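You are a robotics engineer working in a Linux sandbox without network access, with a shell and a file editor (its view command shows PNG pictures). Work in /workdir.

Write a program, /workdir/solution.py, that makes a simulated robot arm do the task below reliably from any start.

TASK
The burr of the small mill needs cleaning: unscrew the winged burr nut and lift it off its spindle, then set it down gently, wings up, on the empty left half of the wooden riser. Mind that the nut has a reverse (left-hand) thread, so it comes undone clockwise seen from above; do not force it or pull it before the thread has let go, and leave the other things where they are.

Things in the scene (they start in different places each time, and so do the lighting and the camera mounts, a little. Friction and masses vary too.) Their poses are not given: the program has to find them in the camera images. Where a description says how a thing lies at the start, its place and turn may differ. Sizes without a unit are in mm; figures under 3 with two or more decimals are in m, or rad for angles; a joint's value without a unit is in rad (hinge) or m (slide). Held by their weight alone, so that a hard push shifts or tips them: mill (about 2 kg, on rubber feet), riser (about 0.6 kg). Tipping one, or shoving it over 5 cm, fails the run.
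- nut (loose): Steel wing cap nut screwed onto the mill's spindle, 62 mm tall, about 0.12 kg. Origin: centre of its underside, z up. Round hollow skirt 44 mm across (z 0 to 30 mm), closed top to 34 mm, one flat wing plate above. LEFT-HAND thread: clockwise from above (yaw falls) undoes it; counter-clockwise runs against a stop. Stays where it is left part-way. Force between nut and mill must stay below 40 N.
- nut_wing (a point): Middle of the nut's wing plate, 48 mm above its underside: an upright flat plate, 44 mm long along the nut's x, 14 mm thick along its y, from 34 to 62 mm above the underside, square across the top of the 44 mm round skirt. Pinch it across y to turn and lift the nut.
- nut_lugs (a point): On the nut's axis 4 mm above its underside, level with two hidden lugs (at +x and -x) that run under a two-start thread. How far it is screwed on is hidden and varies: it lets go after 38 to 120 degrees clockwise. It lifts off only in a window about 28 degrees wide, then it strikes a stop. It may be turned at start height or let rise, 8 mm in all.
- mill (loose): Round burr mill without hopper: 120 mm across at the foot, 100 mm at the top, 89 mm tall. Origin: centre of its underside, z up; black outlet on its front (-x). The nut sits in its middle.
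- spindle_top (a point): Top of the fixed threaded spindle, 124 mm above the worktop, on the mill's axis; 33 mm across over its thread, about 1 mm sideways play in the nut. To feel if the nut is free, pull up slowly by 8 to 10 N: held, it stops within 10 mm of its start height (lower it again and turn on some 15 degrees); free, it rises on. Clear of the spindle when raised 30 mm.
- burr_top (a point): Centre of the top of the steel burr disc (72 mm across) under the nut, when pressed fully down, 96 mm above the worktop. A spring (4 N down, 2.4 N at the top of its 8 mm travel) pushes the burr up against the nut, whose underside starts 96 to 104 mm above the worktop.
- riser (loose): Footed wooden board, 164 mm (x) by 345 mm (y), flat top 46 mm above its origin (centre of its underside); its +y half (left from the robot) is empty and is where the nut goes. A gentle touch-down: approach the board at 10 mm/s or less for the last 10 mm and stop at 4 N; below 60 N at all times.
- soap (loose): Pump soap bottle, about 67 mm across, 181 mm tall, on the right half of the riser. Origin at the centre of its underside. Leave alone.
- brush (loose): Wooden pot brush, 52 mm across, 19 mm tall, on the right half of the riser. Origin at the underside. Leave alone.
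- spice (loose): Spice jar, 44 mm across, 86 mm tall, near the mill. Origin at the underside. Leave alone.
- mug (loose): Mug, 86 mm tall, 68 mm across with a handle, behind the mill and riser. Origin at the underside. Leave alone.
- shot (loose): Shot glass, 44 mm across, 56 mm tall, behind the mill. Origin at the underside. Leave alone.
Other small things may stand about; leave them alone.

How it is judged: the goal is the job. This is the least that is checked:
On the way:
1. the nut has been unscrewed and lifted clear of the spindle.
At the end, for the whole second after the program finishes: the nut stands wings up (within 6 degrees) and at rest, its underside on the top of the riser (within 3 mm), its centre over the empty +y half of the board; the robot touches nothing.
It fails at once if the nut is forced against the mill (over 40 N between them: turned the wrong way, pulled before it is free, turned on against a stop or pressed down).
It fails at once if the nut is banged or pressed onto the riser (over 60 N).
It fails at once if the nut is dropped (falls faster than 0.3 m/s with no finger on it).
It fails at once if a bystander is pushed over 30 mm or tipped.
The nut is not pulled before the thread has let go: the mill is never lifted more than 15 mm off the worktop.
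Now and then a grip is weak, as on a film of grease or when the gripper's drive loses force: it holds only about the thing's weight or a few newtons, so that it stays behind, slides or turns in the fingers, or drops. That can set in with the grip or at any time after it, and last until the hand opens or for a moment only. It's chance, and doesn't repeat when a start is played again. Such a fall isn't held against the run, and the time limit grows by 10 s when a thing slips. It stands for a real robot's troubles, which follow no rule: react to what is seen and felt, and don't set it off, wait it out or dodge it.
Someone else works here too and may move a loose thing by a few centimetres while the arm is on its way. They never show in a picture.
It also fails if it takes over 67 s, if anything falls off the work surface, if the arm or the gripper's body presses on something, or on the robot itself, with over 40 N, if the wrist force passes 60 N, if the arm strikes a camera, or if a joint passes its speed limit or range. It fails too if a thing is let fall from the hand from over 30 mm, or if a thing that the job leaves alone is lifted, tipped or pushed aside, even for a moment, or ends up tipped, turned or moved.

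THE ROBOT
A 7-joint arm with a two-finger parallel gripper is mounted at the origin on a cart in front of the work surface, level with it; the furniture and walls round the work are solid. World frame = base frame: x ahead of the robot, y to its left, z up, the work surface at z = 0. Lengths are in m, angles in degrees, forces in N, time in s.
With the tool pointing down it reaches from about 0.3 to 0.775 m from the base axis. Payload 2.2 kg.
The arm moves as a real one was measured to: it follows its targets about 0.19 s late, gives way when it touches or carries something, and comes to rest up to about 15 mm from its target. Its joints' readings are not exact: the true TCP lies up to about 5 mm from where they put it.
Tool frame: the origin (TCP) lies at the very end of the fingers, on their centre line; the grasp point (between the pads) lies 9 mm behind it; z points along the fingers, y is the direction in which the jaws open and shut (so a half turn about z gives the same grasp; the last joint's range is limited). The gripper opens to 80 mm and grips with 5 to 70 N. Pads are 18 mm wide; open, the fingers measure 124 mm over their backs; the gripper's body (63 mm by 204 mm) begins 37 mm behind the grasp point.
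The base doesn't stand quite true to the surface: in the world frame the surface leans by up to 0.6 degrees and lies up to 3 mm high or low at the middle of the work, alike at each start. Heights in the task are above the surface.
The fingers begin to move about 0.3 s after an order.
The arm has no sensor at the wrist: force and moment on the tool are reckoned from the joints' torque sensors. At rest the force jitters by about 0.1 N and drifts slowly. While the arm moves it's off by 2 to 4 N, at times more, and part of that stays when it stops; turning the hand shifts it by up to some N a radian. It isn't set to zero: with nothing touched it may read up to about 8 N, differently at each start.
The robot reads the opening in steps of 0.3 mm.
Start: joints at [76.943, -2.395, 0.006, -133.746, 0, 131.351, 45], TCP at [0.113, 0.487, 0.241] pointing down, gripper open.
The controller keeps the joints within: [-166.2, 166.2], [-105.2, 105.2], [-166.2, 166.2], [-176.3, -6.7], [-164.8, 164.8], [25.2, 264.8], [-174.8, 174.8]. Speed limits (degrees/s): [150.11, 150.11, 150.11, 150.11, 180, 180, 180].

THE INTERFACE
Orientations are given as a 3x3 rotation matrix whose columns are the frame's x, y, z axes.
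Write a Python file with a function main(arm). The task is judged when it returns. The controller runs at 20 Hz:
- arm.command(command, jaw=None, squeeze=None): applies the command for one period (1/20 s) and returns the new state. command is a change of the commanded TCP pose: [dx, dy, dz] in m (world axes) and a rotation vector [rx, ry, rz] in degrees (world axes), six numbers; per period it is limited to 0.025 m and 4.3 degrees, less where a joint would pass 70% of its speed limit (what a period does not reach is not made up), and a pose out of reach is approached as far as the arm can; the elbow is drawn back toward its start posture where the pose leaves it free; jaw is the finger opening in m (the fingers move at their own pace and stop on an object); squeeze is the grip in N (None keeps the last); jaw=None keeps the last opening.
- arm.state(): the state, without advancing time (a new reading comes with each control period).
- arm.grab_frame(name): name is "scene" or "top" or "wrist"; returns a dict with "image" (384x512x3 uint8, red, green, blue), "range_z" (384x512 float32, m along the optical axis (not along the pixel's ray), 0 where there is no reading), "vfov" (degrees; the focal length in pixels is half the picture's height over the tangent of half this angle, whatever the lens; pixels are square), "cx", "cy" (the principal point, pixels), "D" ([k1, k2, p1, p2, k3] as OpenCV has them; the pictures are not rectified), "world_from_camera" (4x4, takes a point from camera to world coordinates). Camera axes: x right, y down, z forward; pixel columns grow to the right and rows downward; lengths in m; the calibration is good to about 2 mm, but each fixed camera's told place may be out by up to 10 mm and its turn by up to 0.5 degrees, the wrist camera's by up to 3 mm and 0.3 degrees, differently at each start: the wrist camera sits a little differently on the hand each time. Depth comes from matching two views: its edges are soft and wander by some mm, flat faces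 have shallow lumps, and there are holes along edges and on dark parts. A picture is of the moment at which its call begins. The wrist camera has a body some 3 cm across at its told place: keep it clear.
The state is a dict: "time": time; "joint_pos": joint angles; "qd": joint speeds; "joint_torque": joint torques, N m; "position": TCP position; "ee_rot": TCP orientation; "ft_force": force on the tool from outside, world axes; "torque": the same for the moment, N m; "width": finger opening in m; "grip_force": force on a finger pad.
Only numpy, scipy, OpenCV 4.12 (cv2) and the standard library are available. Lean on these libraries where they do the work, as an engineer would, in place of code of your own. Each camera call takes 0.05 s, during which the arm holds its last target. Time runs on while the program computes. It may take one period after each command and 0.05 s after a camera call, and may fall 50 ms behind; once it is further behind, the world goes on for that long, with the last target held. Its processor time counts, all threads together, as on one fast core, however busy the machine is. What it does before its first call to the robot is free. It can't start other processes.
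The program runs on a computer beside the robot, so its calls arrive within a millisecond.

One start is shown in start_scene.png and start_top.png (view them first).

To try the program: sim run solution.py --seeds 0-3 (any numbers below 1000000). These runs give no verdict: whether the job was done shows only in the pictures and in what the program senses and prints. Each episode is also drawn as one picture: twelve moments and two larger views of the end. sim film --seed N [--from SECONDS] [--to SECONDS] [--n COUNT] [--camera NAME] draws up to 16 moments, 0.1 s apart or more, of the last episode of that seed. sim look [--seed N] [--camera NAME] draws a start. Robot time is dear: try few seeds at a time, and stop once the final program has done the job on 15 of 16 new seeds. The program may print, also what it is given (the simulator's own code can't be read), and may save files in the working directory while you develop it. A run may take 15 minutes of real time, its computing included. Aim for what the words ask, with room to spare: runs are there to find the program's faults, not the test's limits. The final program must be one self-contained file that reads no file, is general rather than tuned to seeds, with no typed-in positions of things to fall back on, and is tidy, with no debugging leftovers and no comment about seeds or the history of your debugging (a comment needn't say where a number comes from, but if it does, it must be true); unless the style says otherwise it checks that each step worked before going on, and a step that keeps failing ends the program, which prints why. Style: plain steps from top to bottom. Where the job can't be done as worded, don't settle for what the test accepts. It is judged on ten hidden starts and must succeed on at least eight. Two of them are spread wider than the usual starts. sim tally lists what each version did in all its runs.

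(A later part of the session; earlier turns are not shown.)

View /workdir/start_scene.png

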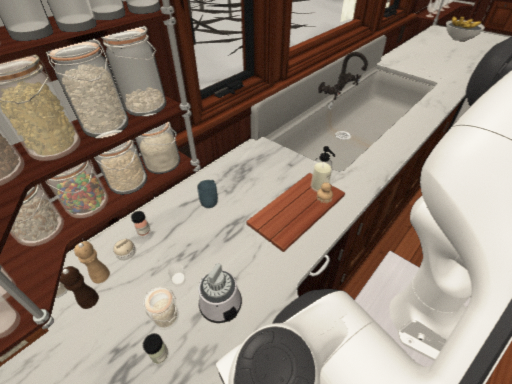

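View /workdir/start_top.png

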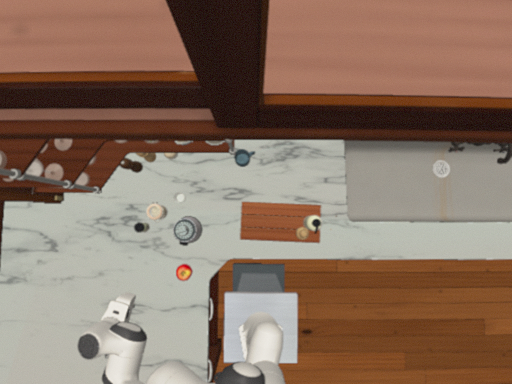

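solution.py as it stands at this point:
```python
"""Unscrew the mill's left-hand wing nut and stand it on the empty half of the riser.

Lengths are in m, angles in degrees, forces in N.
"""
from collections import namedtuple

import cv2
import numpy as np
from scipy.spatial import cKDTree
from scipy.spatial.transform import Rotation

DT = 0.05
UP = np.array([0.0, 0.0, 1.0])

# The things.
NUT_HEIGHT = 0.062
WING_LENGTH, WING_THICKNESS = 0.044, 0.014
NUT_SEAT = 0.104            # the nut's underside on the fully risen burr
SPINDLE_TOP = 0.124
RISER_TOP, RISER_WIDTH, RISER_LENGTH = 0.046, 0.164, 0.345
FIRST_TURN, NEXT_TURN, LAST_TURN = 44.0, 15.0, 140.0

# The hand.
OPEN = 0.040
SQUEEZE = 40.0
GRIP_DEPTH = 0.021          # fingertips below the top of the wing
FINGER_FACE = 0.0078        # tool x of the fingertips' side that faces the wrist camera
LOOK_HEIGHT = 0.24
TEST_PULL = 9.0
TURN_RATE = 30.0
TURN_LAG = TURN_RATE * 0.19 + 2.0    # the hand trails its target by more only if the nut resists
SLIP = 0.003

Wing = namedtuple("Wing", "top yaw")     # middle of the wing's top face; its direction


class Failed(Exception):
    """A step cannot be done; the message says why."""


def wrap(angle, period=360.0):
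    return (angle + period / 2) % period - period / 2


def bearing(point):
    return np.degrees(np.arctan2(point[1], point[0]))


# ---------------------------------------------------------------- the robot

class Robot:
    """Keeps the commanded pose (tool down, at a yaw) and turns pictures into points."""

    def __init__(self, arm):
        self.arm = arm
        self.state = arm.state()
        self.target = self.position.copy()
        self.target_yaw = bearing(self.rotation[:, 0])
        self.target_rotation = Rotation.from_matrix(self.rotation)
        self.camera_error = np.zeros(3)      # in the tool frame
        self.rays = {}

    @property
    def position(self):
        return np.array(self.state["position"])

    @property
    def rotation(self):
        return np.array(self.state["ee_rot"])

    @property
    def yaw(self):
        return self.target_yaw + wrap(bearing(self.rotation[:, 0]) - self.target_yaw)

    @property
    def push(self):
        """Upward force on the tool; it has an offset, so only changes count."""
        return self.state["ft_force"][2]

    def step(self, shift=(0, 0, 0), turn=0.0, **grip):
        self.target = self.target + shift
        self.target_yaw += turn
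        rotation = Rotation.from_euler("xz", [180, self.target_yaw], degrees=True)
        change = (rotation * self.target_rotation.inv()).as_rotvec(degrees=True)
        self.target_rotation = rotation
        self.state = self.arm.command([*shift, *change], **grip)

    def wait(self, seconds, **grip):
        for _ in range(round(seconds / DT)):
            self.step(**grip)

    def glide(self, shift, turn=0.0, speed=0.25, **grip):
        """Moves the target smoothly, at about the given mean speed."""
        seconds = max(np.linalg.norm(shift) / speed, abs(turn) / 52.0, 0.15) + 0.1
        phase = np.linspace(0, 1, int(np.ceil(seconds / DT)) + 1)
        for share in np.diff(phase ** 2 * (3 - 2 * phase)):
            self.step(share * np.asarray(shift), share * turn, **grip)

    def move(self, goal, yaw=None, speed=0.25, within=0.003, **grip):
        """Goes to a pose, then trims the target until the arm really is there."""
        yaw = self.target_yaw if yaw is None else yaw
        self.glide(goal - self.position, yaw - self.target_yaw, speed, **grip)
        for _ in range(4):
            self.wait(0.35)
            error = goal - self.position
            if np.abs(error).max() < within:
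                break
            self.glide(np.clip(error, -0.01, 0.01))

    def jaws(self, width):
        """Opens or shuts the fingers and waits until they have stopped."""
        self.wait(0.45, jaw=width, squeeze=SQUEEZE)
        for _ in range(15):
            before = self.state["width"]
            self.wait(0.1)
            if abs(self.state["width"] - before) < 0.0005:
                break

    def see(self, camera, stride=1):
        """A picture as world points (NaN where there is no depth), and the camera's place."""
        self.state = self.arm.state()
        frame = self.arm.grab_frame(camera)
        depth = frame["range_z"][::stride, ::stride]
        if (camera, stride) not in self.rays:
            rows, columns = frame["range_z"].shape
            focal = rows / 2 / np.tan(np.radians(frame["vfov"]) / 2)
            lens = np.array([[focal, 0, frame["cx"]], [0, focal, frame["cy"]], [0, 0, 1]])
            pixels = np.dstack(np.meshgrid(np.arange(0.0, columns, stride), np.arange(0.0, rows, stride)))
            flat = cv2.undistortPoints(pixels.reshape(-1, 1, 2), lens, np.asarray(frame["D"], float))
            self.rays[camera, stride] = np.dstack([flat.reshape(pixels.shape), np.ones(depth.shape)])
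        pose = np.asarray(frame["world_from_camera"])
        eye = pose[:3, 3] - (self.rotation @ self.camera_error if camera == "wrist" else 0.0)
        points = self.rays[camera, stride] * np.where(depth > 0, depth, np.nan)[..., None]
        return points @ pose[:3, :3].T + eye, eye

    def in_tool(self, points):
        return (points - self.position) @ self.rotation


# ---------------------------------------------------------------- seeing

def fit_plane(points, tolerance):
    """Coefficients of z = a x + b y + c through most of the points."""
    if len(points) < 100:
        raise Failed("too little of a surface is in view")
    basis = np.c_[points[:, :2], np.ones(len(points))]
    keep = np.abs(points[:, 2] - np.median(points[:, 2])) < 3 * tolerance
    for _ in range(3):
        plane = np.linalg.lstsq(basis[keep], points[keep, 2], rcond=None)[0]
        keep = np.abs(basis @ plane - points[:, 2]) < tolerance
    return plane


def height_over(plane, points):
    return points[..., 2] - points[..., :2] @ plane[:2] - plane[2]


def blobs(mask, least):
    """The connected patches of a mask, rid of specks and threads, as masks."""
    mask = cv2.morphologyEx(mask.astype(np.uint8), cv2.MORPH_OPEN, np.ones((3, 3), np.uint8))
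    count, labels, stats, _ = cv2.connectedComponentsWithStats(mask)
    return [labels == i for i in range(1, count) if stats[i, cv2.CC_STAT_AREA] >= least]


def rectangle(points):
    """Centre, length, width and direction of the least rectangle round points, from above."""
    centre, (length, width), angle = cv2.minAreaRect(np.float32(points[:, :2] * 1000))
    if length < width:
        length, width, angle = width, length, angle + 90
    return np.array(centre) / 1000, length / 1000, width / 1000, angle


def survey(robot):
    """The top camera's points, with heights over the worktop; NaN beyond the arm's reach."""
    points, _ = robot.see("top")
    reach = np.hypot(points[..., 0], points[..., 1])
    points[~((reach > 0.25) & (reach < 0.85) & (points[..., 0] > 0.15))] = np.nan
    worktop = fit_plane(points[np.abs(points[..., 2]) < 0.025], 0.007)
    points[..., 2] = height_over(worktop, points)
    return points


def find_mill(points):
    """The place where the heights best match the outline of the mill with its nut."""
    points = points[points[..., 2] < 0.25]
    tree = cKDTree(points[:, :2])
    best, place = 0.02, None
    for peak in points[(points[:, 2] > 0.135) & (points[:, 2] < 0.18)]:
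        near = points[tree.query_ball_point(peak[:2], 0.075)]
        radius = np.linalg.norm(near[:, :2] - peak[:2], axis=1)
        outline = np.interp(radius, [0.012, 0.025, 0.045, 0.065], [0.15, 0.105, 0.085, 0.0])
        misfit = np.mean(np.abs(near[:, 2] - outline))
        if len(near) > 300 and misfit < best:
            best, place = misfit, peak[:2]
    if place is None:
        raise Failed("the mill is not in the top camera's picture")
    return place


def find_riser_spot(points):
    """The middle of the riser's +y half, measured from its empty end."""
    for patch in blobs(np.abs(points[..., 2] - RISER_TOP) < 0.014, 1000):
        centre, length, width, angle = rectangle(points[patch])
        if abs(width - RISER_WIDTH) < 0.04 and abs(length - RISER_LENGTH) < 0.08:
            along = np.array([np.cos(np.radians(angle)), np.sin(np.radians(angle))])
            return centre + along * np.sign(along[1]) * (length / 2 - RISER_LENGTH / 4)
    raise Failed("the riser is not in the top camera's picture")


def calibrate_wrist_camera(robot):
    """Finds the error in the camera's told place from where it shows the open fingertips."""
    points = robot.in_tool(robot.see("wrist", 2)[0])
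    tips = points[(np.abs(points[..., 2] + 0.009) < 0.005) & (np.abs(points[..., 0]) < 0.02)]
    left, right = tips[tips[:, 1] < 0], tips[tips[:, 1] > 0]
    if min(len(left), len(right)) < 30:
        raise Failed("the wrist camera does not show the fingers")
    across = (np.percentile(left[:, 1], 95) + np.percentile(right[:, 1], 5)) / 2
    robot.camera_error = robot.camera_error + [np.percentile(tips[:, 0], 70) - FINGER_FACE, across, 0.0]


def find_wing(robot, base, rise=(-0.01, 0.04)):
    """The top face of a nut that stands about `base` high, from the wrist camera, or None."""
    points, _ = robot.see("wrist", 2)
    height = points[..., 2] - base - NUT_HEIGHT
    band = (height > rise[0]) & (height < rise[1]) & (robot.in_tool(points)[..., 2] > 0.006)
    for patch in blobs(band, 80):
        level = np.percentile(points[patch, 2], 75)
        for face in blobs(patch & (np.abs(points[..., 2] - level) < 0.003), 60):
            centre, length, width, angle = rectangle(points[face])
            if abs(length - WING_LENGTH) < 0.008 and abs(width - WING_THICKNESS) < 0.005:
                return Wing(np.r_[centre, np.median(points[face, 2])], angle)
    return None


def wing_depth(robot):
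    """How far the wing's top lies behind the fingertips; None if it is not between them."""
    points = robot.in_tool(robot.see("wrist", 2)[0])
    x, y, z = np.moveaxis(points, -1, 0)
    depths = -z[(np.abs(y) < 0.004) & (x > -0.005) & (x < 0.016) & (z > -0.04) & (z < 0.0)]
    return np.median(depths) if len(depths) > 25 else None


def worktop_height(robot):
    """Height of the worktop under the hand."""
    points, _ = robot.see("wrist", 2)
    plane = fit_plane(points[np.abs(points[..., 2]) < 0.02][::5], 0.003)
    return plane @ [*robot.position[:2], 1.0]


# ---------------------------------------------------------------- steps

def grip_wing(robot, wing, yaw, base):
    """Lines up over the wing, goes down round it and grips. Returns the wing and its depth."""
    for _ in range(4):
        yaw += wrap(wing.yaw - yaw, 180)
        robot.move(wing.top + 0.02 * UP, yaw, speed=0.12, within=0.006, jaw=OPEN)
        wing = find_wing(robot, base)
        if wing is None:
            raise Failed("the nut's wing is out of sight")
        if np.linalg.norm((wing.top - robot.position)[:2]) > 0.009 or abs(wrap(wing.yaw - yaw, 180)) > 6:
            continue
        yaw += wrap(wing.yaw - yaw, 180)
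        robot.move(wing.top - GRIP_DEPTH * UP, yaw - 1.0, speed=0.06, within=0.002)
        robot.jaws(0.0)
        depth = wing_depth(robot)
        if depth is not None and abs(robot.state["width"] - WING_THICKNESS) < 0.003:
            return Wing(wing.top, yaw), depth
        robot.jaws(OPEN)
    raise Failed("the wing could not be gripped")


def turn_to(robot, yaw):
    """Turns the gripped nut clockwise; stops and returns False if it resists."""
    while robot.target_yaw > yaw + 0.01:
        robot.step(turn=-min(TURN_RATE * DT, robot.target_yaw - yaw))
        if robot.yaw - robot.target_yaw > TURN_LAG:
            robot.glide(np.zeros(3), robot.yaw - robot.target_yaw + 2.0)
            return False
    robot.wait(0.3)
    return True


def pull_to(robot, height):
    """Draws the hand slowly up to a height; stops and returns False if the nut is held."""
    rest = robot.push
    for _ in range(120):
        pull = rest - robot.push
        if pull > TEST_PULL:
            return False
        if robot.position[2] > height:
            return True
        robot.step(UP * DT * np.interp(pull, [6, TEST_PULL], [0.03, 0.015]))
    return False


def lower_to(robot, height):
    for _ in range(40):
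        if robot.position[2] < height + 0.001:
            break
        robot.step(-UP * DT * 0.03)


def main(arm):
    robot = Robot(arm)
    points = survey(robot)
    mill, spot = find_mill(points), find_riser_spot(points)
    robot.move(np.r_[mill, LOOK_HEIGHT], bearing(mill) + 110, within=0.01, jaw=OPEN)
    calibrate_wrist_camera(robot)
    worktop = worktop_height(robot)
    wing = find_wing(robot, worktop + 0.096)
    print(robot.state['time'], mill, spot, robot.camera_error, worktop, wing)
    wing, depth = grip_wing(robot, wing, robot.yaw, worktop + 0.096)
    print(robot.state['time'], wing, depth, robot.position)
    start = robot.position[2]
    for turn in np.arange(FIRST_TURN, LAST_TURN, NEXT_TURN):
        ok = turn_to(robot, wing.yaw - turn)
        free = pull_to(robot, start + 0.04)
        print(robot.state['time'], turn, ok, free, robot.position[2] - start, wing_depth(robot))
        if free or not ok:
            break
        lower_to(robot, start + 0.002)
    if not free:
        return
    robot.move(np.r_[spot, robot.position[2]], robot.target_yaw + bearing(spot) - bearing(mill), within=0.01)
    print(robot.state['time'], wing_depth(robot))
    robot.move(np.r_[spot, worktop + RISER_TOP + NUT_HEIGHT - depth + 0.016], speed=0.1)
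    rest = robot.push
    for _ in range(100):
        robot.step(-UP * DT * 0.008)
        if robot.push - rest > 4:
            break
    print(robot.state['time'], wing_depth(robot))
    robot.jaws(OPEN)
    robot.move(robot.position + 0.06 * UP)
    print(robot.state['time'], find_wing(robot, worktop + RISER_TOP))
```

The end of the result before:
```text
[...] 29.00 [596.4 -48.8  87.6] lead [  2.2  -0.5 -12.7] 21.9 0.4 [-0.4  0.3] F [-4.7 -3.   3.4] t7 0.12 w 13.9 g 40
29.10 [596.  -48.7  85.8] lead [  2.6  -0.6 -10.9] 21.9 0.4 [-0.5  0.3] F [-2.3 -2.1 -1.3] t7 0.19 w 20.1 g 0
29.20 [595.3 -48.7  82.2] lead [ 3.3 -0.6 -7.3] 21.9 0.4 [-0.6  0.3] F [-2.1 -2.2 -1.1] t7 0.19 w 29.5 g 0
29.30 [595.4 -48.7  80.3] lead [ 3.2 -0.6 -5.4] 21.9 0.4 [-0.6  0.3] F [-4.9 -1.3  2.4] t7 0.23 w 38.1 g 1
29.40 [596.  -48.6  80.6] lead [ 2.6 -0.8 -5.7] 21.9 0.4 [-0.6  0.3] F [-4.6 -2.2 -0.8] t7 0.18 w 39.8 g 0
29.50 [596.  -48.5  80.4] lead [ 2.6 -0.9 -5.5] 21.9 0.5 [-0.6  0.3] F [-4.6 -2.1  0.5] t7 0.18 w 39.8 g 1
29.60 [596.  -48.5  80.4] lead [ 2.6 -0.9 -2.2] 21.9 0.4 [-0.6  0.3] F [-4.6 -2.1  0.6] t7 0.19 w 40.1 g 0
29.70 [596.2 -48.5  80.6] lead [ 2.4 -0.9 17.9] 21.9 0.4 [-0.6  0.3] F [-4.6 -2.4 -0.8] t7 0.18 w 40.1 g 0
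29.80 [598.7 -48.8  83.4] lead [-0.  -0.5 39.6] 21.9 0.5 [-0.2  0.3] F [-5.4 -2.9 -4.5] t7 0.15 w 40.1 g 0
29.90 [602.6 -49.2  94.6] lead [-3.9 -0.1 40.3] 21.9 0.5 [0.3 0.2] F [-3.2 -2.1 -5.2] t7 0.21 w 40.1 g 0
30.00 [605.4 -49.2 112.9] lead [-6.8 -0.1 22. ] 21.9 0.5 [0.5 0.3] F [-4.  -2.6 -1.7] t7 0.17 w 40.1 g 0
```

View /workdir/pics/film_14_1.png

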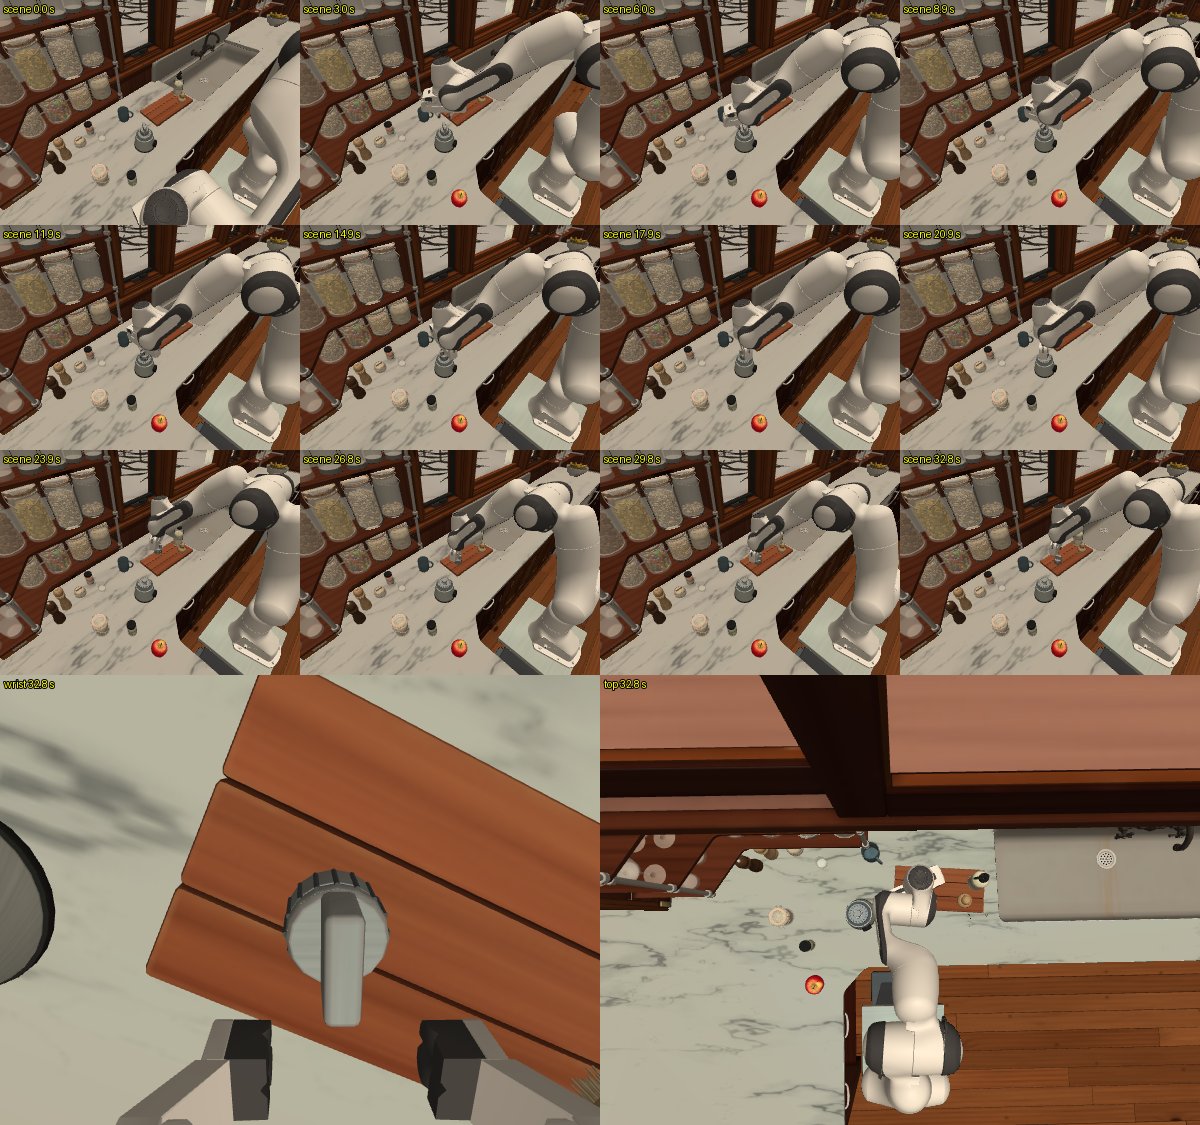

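```bash
cd /workdir; python3 - <<'E'
s=open('solution.py').read()
def rep(a,b):
    global s
    assert a in s,a
    s=s.replace(a,b)
def between(a,b,new):
    global s
    i=s.index(a);j=s.index(b,i) if b else len(s)
    s=s[:i]+new+s[j:]
between("# The things.","class Failed",'''# The things; heights are over the worktop.
NUT_HEIGHT = 0.062
WING_LENGTH, WING_THICKNESS = 0.044, 0.014
NUT_SEAT = 0.104            # the nut's underside on the fully risen burr
SPINDLE_TOP = 0.124
RISER_TOP, RISER_WIDTH, RISER_LENGTH = 0.046, 0.164, 0.345

# The hand.
OPEN = 0.040
SQUEEZE = 40.0
GRIP_DEPTH = 0.021          # fingertips below the top of the wing
FINGER_FACE = 0.0078        # tool x of the fingertips' side that faces the wrist camera
SLIP = 0.004                # a nut that has moved this far in the fingers has slipped
BUMP = 10.0                 # a move stops at this upward force
LOOK_HEIGHT = 0.24
CARRY_HEIGHT = 0.14         # of the nut's underside

# Unscrewing.
FIRST_TURN, NEXT_TURN, LAST_TURN = 50.0, 16.0, 147.0
WRIST_START = -70.0         # last joint: within 90 degrees of this, the whole turn is in range
TURN_RATE = 30.0
TURN_LAG = TURN_RATE * 0.19 + 2.0    # the hand trails its target by more only if the nut resists
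TEST_PULL = 9.0

Wing = namedtuple("Wing", "top yaw")        # middle of the wing's top face, and its direction
Grip = namedtuple("Grip", "yaw depth push")  # wing's direction and depth; force reading before the grip
Spot = namedtuple("Spot", "place along")    # middle of the riser's +y half, and the riser's +y


''')
between("    def glide(","    def jaws(",'''    def glide(self, shift, turn=0.0, speed=0.25, limit=np.inf, **grip):
        """Moves the target smoothly; gives up and returns False if `push` passes the limit."""
        seconds = max(np.linalg.norm(shift) / speed, abs(turn) / 52.0, 0.15) + 0.1
        phase = np.linspace(0, 1, int(np.ceil(seconds / DT)) + 1)
        for share in np.diff(phase ** 2 * (3 - 2 * phase)):
            if self.push > limit:
                return False
            self.step(share * np.asarray(shift), share * turn, **grip)
        return True

    def move(self, goal, yaw=None, speed=0.25, within=0.015, **grip):
        """Goes to a pose and trims the target until the arm is there; False if it lands on something."""
        limit = self.push + BUMP
        turn = 0.0 if yaw is None else yaw - self.target_yaw
        self.glide(goal - self.position, turn, speed, limit, **grip)
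        for _ in range(4):
            if self.push > limit:
                self.relax()
                return False
            self.wait(0.35)
            error = goal - self.position
            if np.abs(error).max() < within and self.push <= limit:
                break
            self.glide(np.clip(error, -0.01, 0.01), limit=limit)
        return True

    def relax(self):
        """Stops pressing or pulling: brings the target to the height the hand is at."""
        self.glide((self.position - self.target) * UP)
        self.wait(0.1)

    def rise_to(self, height):
        if height > self.position[2]:
            self.move(np.r_[self.position[:2], height], speed=0.12)

''')
rep('''            return centre + along * np.sign(along[1]) * (length / 2 - RISER_LENGTH / 4)
''','''            along *= np.sign(along[1])
            return Spot(centre + along * (length / 2 - RISER_LENGTH / 4), along)
''')
rep("def calibrate_wrist_camera",'''def recheck_riser(robot, spot, worktop):
    """Slides the riser's outline to where the wrist camera sees it; gives the spot and its height."""
    points, eye = robot.see("wrist", 8)
    level = worktop + RISER_TOP
    points = points[points[..., 2] < level + 0.015]
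    board = fit_plane(points[points[:, 2] > level - 0.015], 0.003)
    height = height_over(board, points)
    over = height_over(board, eye)
    crossings = eye + (points - eye) * (over / (over - height))[:, None]
    axes = np.array([spot.along, [-spot.along[1], spot.along[0]]])
    local = (crossings[:, :2] - spot.place) @ axes.T
    shifts = np.arange(-0.08, 0.081, 0.004)
    in_length = np.abs(local[:, 0] - shifts[:, None] + RISER_LENGTH / 4) < RISER_LENGTH / 2
    in_width = np.abs(local[:, 1] - shifts[:, None]) < RISER_WIDTH / 2
    votes = (in_length * np.where(height > -0.012, 1.0, -1.0)) @ in_width.T
    votes -= 300 * np.hypot(shifts[:, None], shifts)     # no shift unless an edge calls for it
    place = spot.place + shifts[list(np.unravel_index(votes.argmax(), votes.shape))] @ axes
    return Spot(place, spot.along), board @ [*place, 1.0]


def calibrate_wrist_camera''')
between("def find_wing","def wing_depth",'''def find_wing(robot, lowest, highest):
    """The wing of an upright nut with its underside between two heights (wrist camera), or None."""
    points, _ = robot.see("wrist", 2)
    underside = points[..., 2] - NUT_HEIGHT
    band = (underside > lowest) & (underside < highest) & (robot.in_tool(points)[..., 2] > 0.006)
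    for patch in blobs(band, 80):
        level = np.percentile(points[patch, 2], 75)
        for face in blobs(patch & (np.abs(points[..., 2] - level) < 0.003), 60):
            centre, length, width, angle = rectangle(points[face])
            if abs(length - WING_LENGTH) < 0.008 and abs(width - WING_THICKNESS) < 0.005:
                return Wing(np.r_[centre, np.median(points[face, 2])], angle)
    return None


''')
between("# ---------------------------------------------------------------- steps",None,'''# ---------------------------------------------------------------- steps

def look_for_nut(robot, places, levels):
    """Looks down from each place in turn for a nut standing within one of the ranges of height."""
    for place in places:
        if np.linalg.norm(place - robot.position) > 0.02:
            robot.rise_to(place[2] - 0.03)
            robot.move(place, jaw=OPEN)
        for lowest, highest in levels:
            wing = find_wing(robot, lowest, highest)
            if wing is not None:
                return wing
    raise Failed("no upright nut is to be seen")


def places_round(centre, height):
    offsets = [(0, 0), (-0.06, 0), (0, 0.06), (0, -0.06)]
    return [np.r_[centre + offset, height] for offset in offsets]


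def grip_wing(robot, wing, yaw):
    """Lines up over the wing (at the hand yaw nearest `yaw`), goes down round it and grips."""
    for _ in range(5):
        yaw += wrap(wing.yaw - yaw, 180)
        robot.move(wing.top + 0.02 * UP, yaw, speed=0.12, within=0.006, jaw=OPEN)
        underside = wing.top[2] - NUT_HEIGHT
        places = [robot.position] + places_round(wing.top[:2], wing.top[2] + 0.09)
        wing = look_for_nut(robot, places, [(underside - 0.01, underside + 0.01)])
        if np.linalg.norm((wing.top - robot.position)[:2]) > 0.009 or abs(wrap(wing.yaw - yaw, 180)) > 6:
            continue
        yaw += wrap(wing.yaw - yaw, 180)
        # A degree clockwise, so that closing cannot tighten the nut.
        if robot.move(wing.top - GRIP_DEPTH * UP, yaw - 1.0, speed=0.06, within=0.002):
            push = robot.push
            robot.jaws(0.0)
            depth = wing_depth(robot)
            if depth is not None and abs(robot.state["width"] - WING_THICKNESS) < 0.002:
                return Grip(yaw, depth, push)
            robot.jaws(OPEN)
        robot.rise_to(wing.top[2] + 0.02)
    raise Failed("the wing could not be gripped")


def has_slipped(robot, grip):
    depth = wing_depth(robot)
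    return depth is None or abs(depth - grip.depth) > SLIP or abs(robot.state["width"] - WING_THICKNESS) > 0.002


def turn_to(robot, yaw):
    """Turns the gripped nut clockwise; if it resists, backs off into the window and returns False."""
    while robot.target_yaw > yaw + 0.01:
        robot.step(turn=-min(TURN_RATE * DT, robot.target_yaw - yaw))
        if robot.yaw - robot.target_yaw > TURN_LAG:
            robot.step(turn=4.0)
            robot.glide(np.zeros(3), robot.yaw - robot.target_yaw + 10.0)
            return False
    robot.wait(0.2)
    return True


def pull_to(robot, grip, height):
    """Draws the hand slowly up to a height; returns False if it stalls under the test pull."""
    heights = [robot.position[2]] * 4
    for _ in range(120):
        pull = grip.push - robot.push
        heights.append(robot.position[2])
        if heights[-1] > height:
            return True
        if pull > TEST_PULL + 4 or (pull > TEST_PULL and heights[-1] - heights[-5] < 0.001):
            return False
        robot.step(UP * DT * np.interp(pull, [6, TEST_PULL], [0.03, 0.012]))
    return False


def unscrew(robot, grip, start_yaw, worktop):
    """Turns and tests by turns until the nut rises to the spindle's top; False if the grip slips."""
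    turning_height = robot.target[2]
    near_top = worktop + SPINDLE_TOP - 0.004 + NUT_HEIGHT - grip.depth
    turn = max(FIRST_TURN, start_yaw - grip.yaw)
    jams = 0
    while turn < LAST_TURN:
        jams += not turn_to(robot, start_yaw - turn)
        if has_slipped(robot, grip):
            return False
        free = pull_to(robot, grip, near_top)
        if has_slipped(robot, grip):
            return False
        turn = start_yaw - robot.target_yaw
        print(f"Turned {turn:.0f} degrees: {'free' if free else 'held'}.")
        if free:
            return True
        if jams > 1:
            raise Failed("the nut will neither turn nor lift")
        robot.glide((turning_height - robot.target[2]) * UP, speed=0.05)
        robot.wait(0.15)
        turn += NEXT_TURN
    raise Failed("the thread has not let go after the full turn")


def touch_down(robot, floor):
    """Lowers the hand slowly until it feels 4 N (True) or reaches `floor` (False)."""
    readings = []
    for _ in range(200):
        readings.append(robot.push)
        if robot.push - np.median(readings[:15]) > 4.0:
            return True
        if robot.position[2] < floor:
            break
        robot.step(-UP * DT * 0.008)
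    return False


def let_go(robot):
    robot.relax()
    robot.jaws(OPEN)


def leave_on_spindle(robot, worktop):
    """Lowers a slipping nut to the burr, if it is still in the fingers, and opens them."""
    robot.relax()
    for _ in range(4):
        depth = wing_depth(robot)
        if depth is None:
            break
        gap = robot.position[2] + depth - NUT_HEIGHT - worktop - NUT_SEAT
        if gap < 0.002 or not robot.move(robot.position - gap * UP, speed=0.03, within=0.002):
            break
    let_go(robot)


def take_off_spindle(robot, mill, worktop):
    """Grips the nut and unscrews it, gripping afresh if it slips; ends with it clear of the spindle."""
    on_mill = [(worktop + 0.085, worktop + 0.135)]
    start_yaw = None
    yaw = robot.yaw + robot.state["joint_pos"][6] - WRIST_START
    places = [robot.position] + places_round(mill, LOOK_HEIGHT + 0.04)
    for _ in range(4):
        grip = grip_wing(robot, look_for_nut(robot, places, on_mill), yaw)
        start_yaw = grip.yaw if start_yaw is None else start_yaw
        if unscrew(robot, grip, start_yaw, worktop):
            clear = pull_to(robot, grip, worktop + CARRY_HEIGHT - 0.006 + NUT_HEIGHT - grip.depth)
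            if clear and wing_depth(robot) is not None:
                return
        print("The nut slipped or caught on the spindle; gripping afresh.")
        leave_on_spindle(robot, worktop)
        yaw = robot.yaw
        places = places_round(robot.position[:2], LOOK_HEIGHT - 0.02)
    raise Failed("the nut keeps slipping")


def set_down(robot, spot, board):
    """Stands the nut on the board and opens the fingers; False if the nut is lost on the way."""
    for gap in (0.04, 0.015):
        depth = wing_depth(robot)
        if depth is None:
            return False
        if not robot.move(np.r_[spot.place, board + gap + NUT_HEIGHT - depth], speed=0.1, within=0.005):
            break
    else:
        if not touch_down(robot, board + 0.025):
            return False
    let_go(robot)
    return True


def do_job(robot):
    # 1. Find the mill and the riser from above.
    points = survey(robot)
    mill, spot = find_mill(points), find_riser_spot(points)

    # 2. Bring the wrist camera over the mill.
    robot.move(np.r_[mill, LOOK_HEIGHT], bearing(mill) + 110.0, jaw=OPEN)
    calibrate_wrist_camera(robot)
    worktop = worktop_height(robot)

    # 3. Unscrew the nut and lift it off.
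    take_off_spindle(robot, mill, worktop)

    for _ in range(3):
        # 4. Carry it over the riser, with the last joint brought toward its middle.
        start = robot.position[:2]
        carry = worktop + CARRY_HEIGHT + NUT_HEIGHT - GRIP_DEPTH
        turn = bearing(spot.place) - bearing(start) + np.clip(robot.state["joint_pos"][6], -20, 20)
        robot.move(np.r_[spot.place, carry], robot.target_yaw + turn)
        spot, board = recheck_riser(robot, spot, worktop)

        # 5. Set it down.
        if not set_down(robot, spot, board):
            print("The nut fell from the fingers.")
            robot.jaws(OPEN)

        # 6. See where it stands; if that is not on the riser's empty half, pick it up again.
        places = [np.r_[spot.place + share * (start - spot.place), LOOK_HEIGHT] for share in (0, 0.5, 1)]
        levels = [(level - 0.008, level + 0.008) for level in (board, worktop)]
        wing = look_for_nut(robot, places, levels + [(worktop + 0.08, worktop + 0.135)])
        if abs(wing.top[2] - NUT_HEIGHT - board) < 0.004 and np.linalg.norm(wing.top[:2] - spot.place) < 0.05:
            print(f"The nut stands on the riser, {1000 * np.linalg.norm(wing.top[:2] - spot.place):.0f} mm"
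                  " from the middle of its empty half.")
            return
        grip_wing(robot, wing, robot.yaw + robot.state["joint_pos"][6])
        robot.rise_to(carry)
    raise Failed("the nut keeps falling")


def main(arm):
    try:
        do_job(Robot(arm))
    except Failed as reason:
        print(f"Stopped: {reason}.")
''')
open('solution.py','w').write(s)
E
cat solution.py rec.txt > dev.py; sim run dev.py --seeds 3-6
```

```text
seed 3: ran (32.45 s)
  peaks (forces smoothed over 0.04 s; joint_speed as a share of its limit): {'wrist_N': 9.23, 'joint_speed': 0.38}
  printed:
    Turned 50 degrees: held.
    Turned 66 degrees: held.
    Turned 82 degrees: held.
    Turned 98 degrees: held.
    Turned 114 degrees: free.
    The nut stands on the riser, 4 mm from the middle of its empty half.
    d/r67694.pk
seed 4: ran (25.9 s, 0.05 s of it while the program computed)
  peaks (forces smoothed over 0.04 s; joint_speed as a share of its limit): {'wrist_N': 8.45, 'joint_speed': 0.4}
  printed:
    Turned 50 degrees: held.
    Turned 66 degrees: held.
    Turned 82 degrees: free.
    The nut stands on the riser, 2 mm from the middle of its empty half.
    d/r94241.pk
seed 5: ran (31.65 s)
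  peaks (forces smoothed over 0.04 s; joint_speed as a share of its limit): {'wrist_N': 8.26, 'joint_speed': 0.43}
  printed:
    Turned 50 degrees: held.
    Turned 66 degrees: held.
    Turned 82 degrees: held.
    Turned 98 degrees: held.
    Turned 114 degrees: free.
    The nut stands on the riser, 1 mm from the middle of its empty half.
    d/r46346.pk
seed 6: ran (22.1 s)
  peaks (forces smoothed over 0.04 s; joint_speed as a share of its limit): {'wrist_N': 3.07, 'joint_speed': 0.52}
  printed:
    Turned 50 degrees: free.
    The nut stands on the riser, 3 mm from the middle of its empty half.
    d/r58374.pk
seed 3 drawn, picture: /workdir/pics/film_18_3.png
seed 4 drawn, picture: /workdir/pics/film_18_4.png
seed 5 drawn, picture: /workdir/pics/film_18_5.png
seed 6 drawn, picture: /workdir/pics/film_18_6.png
4 run
```

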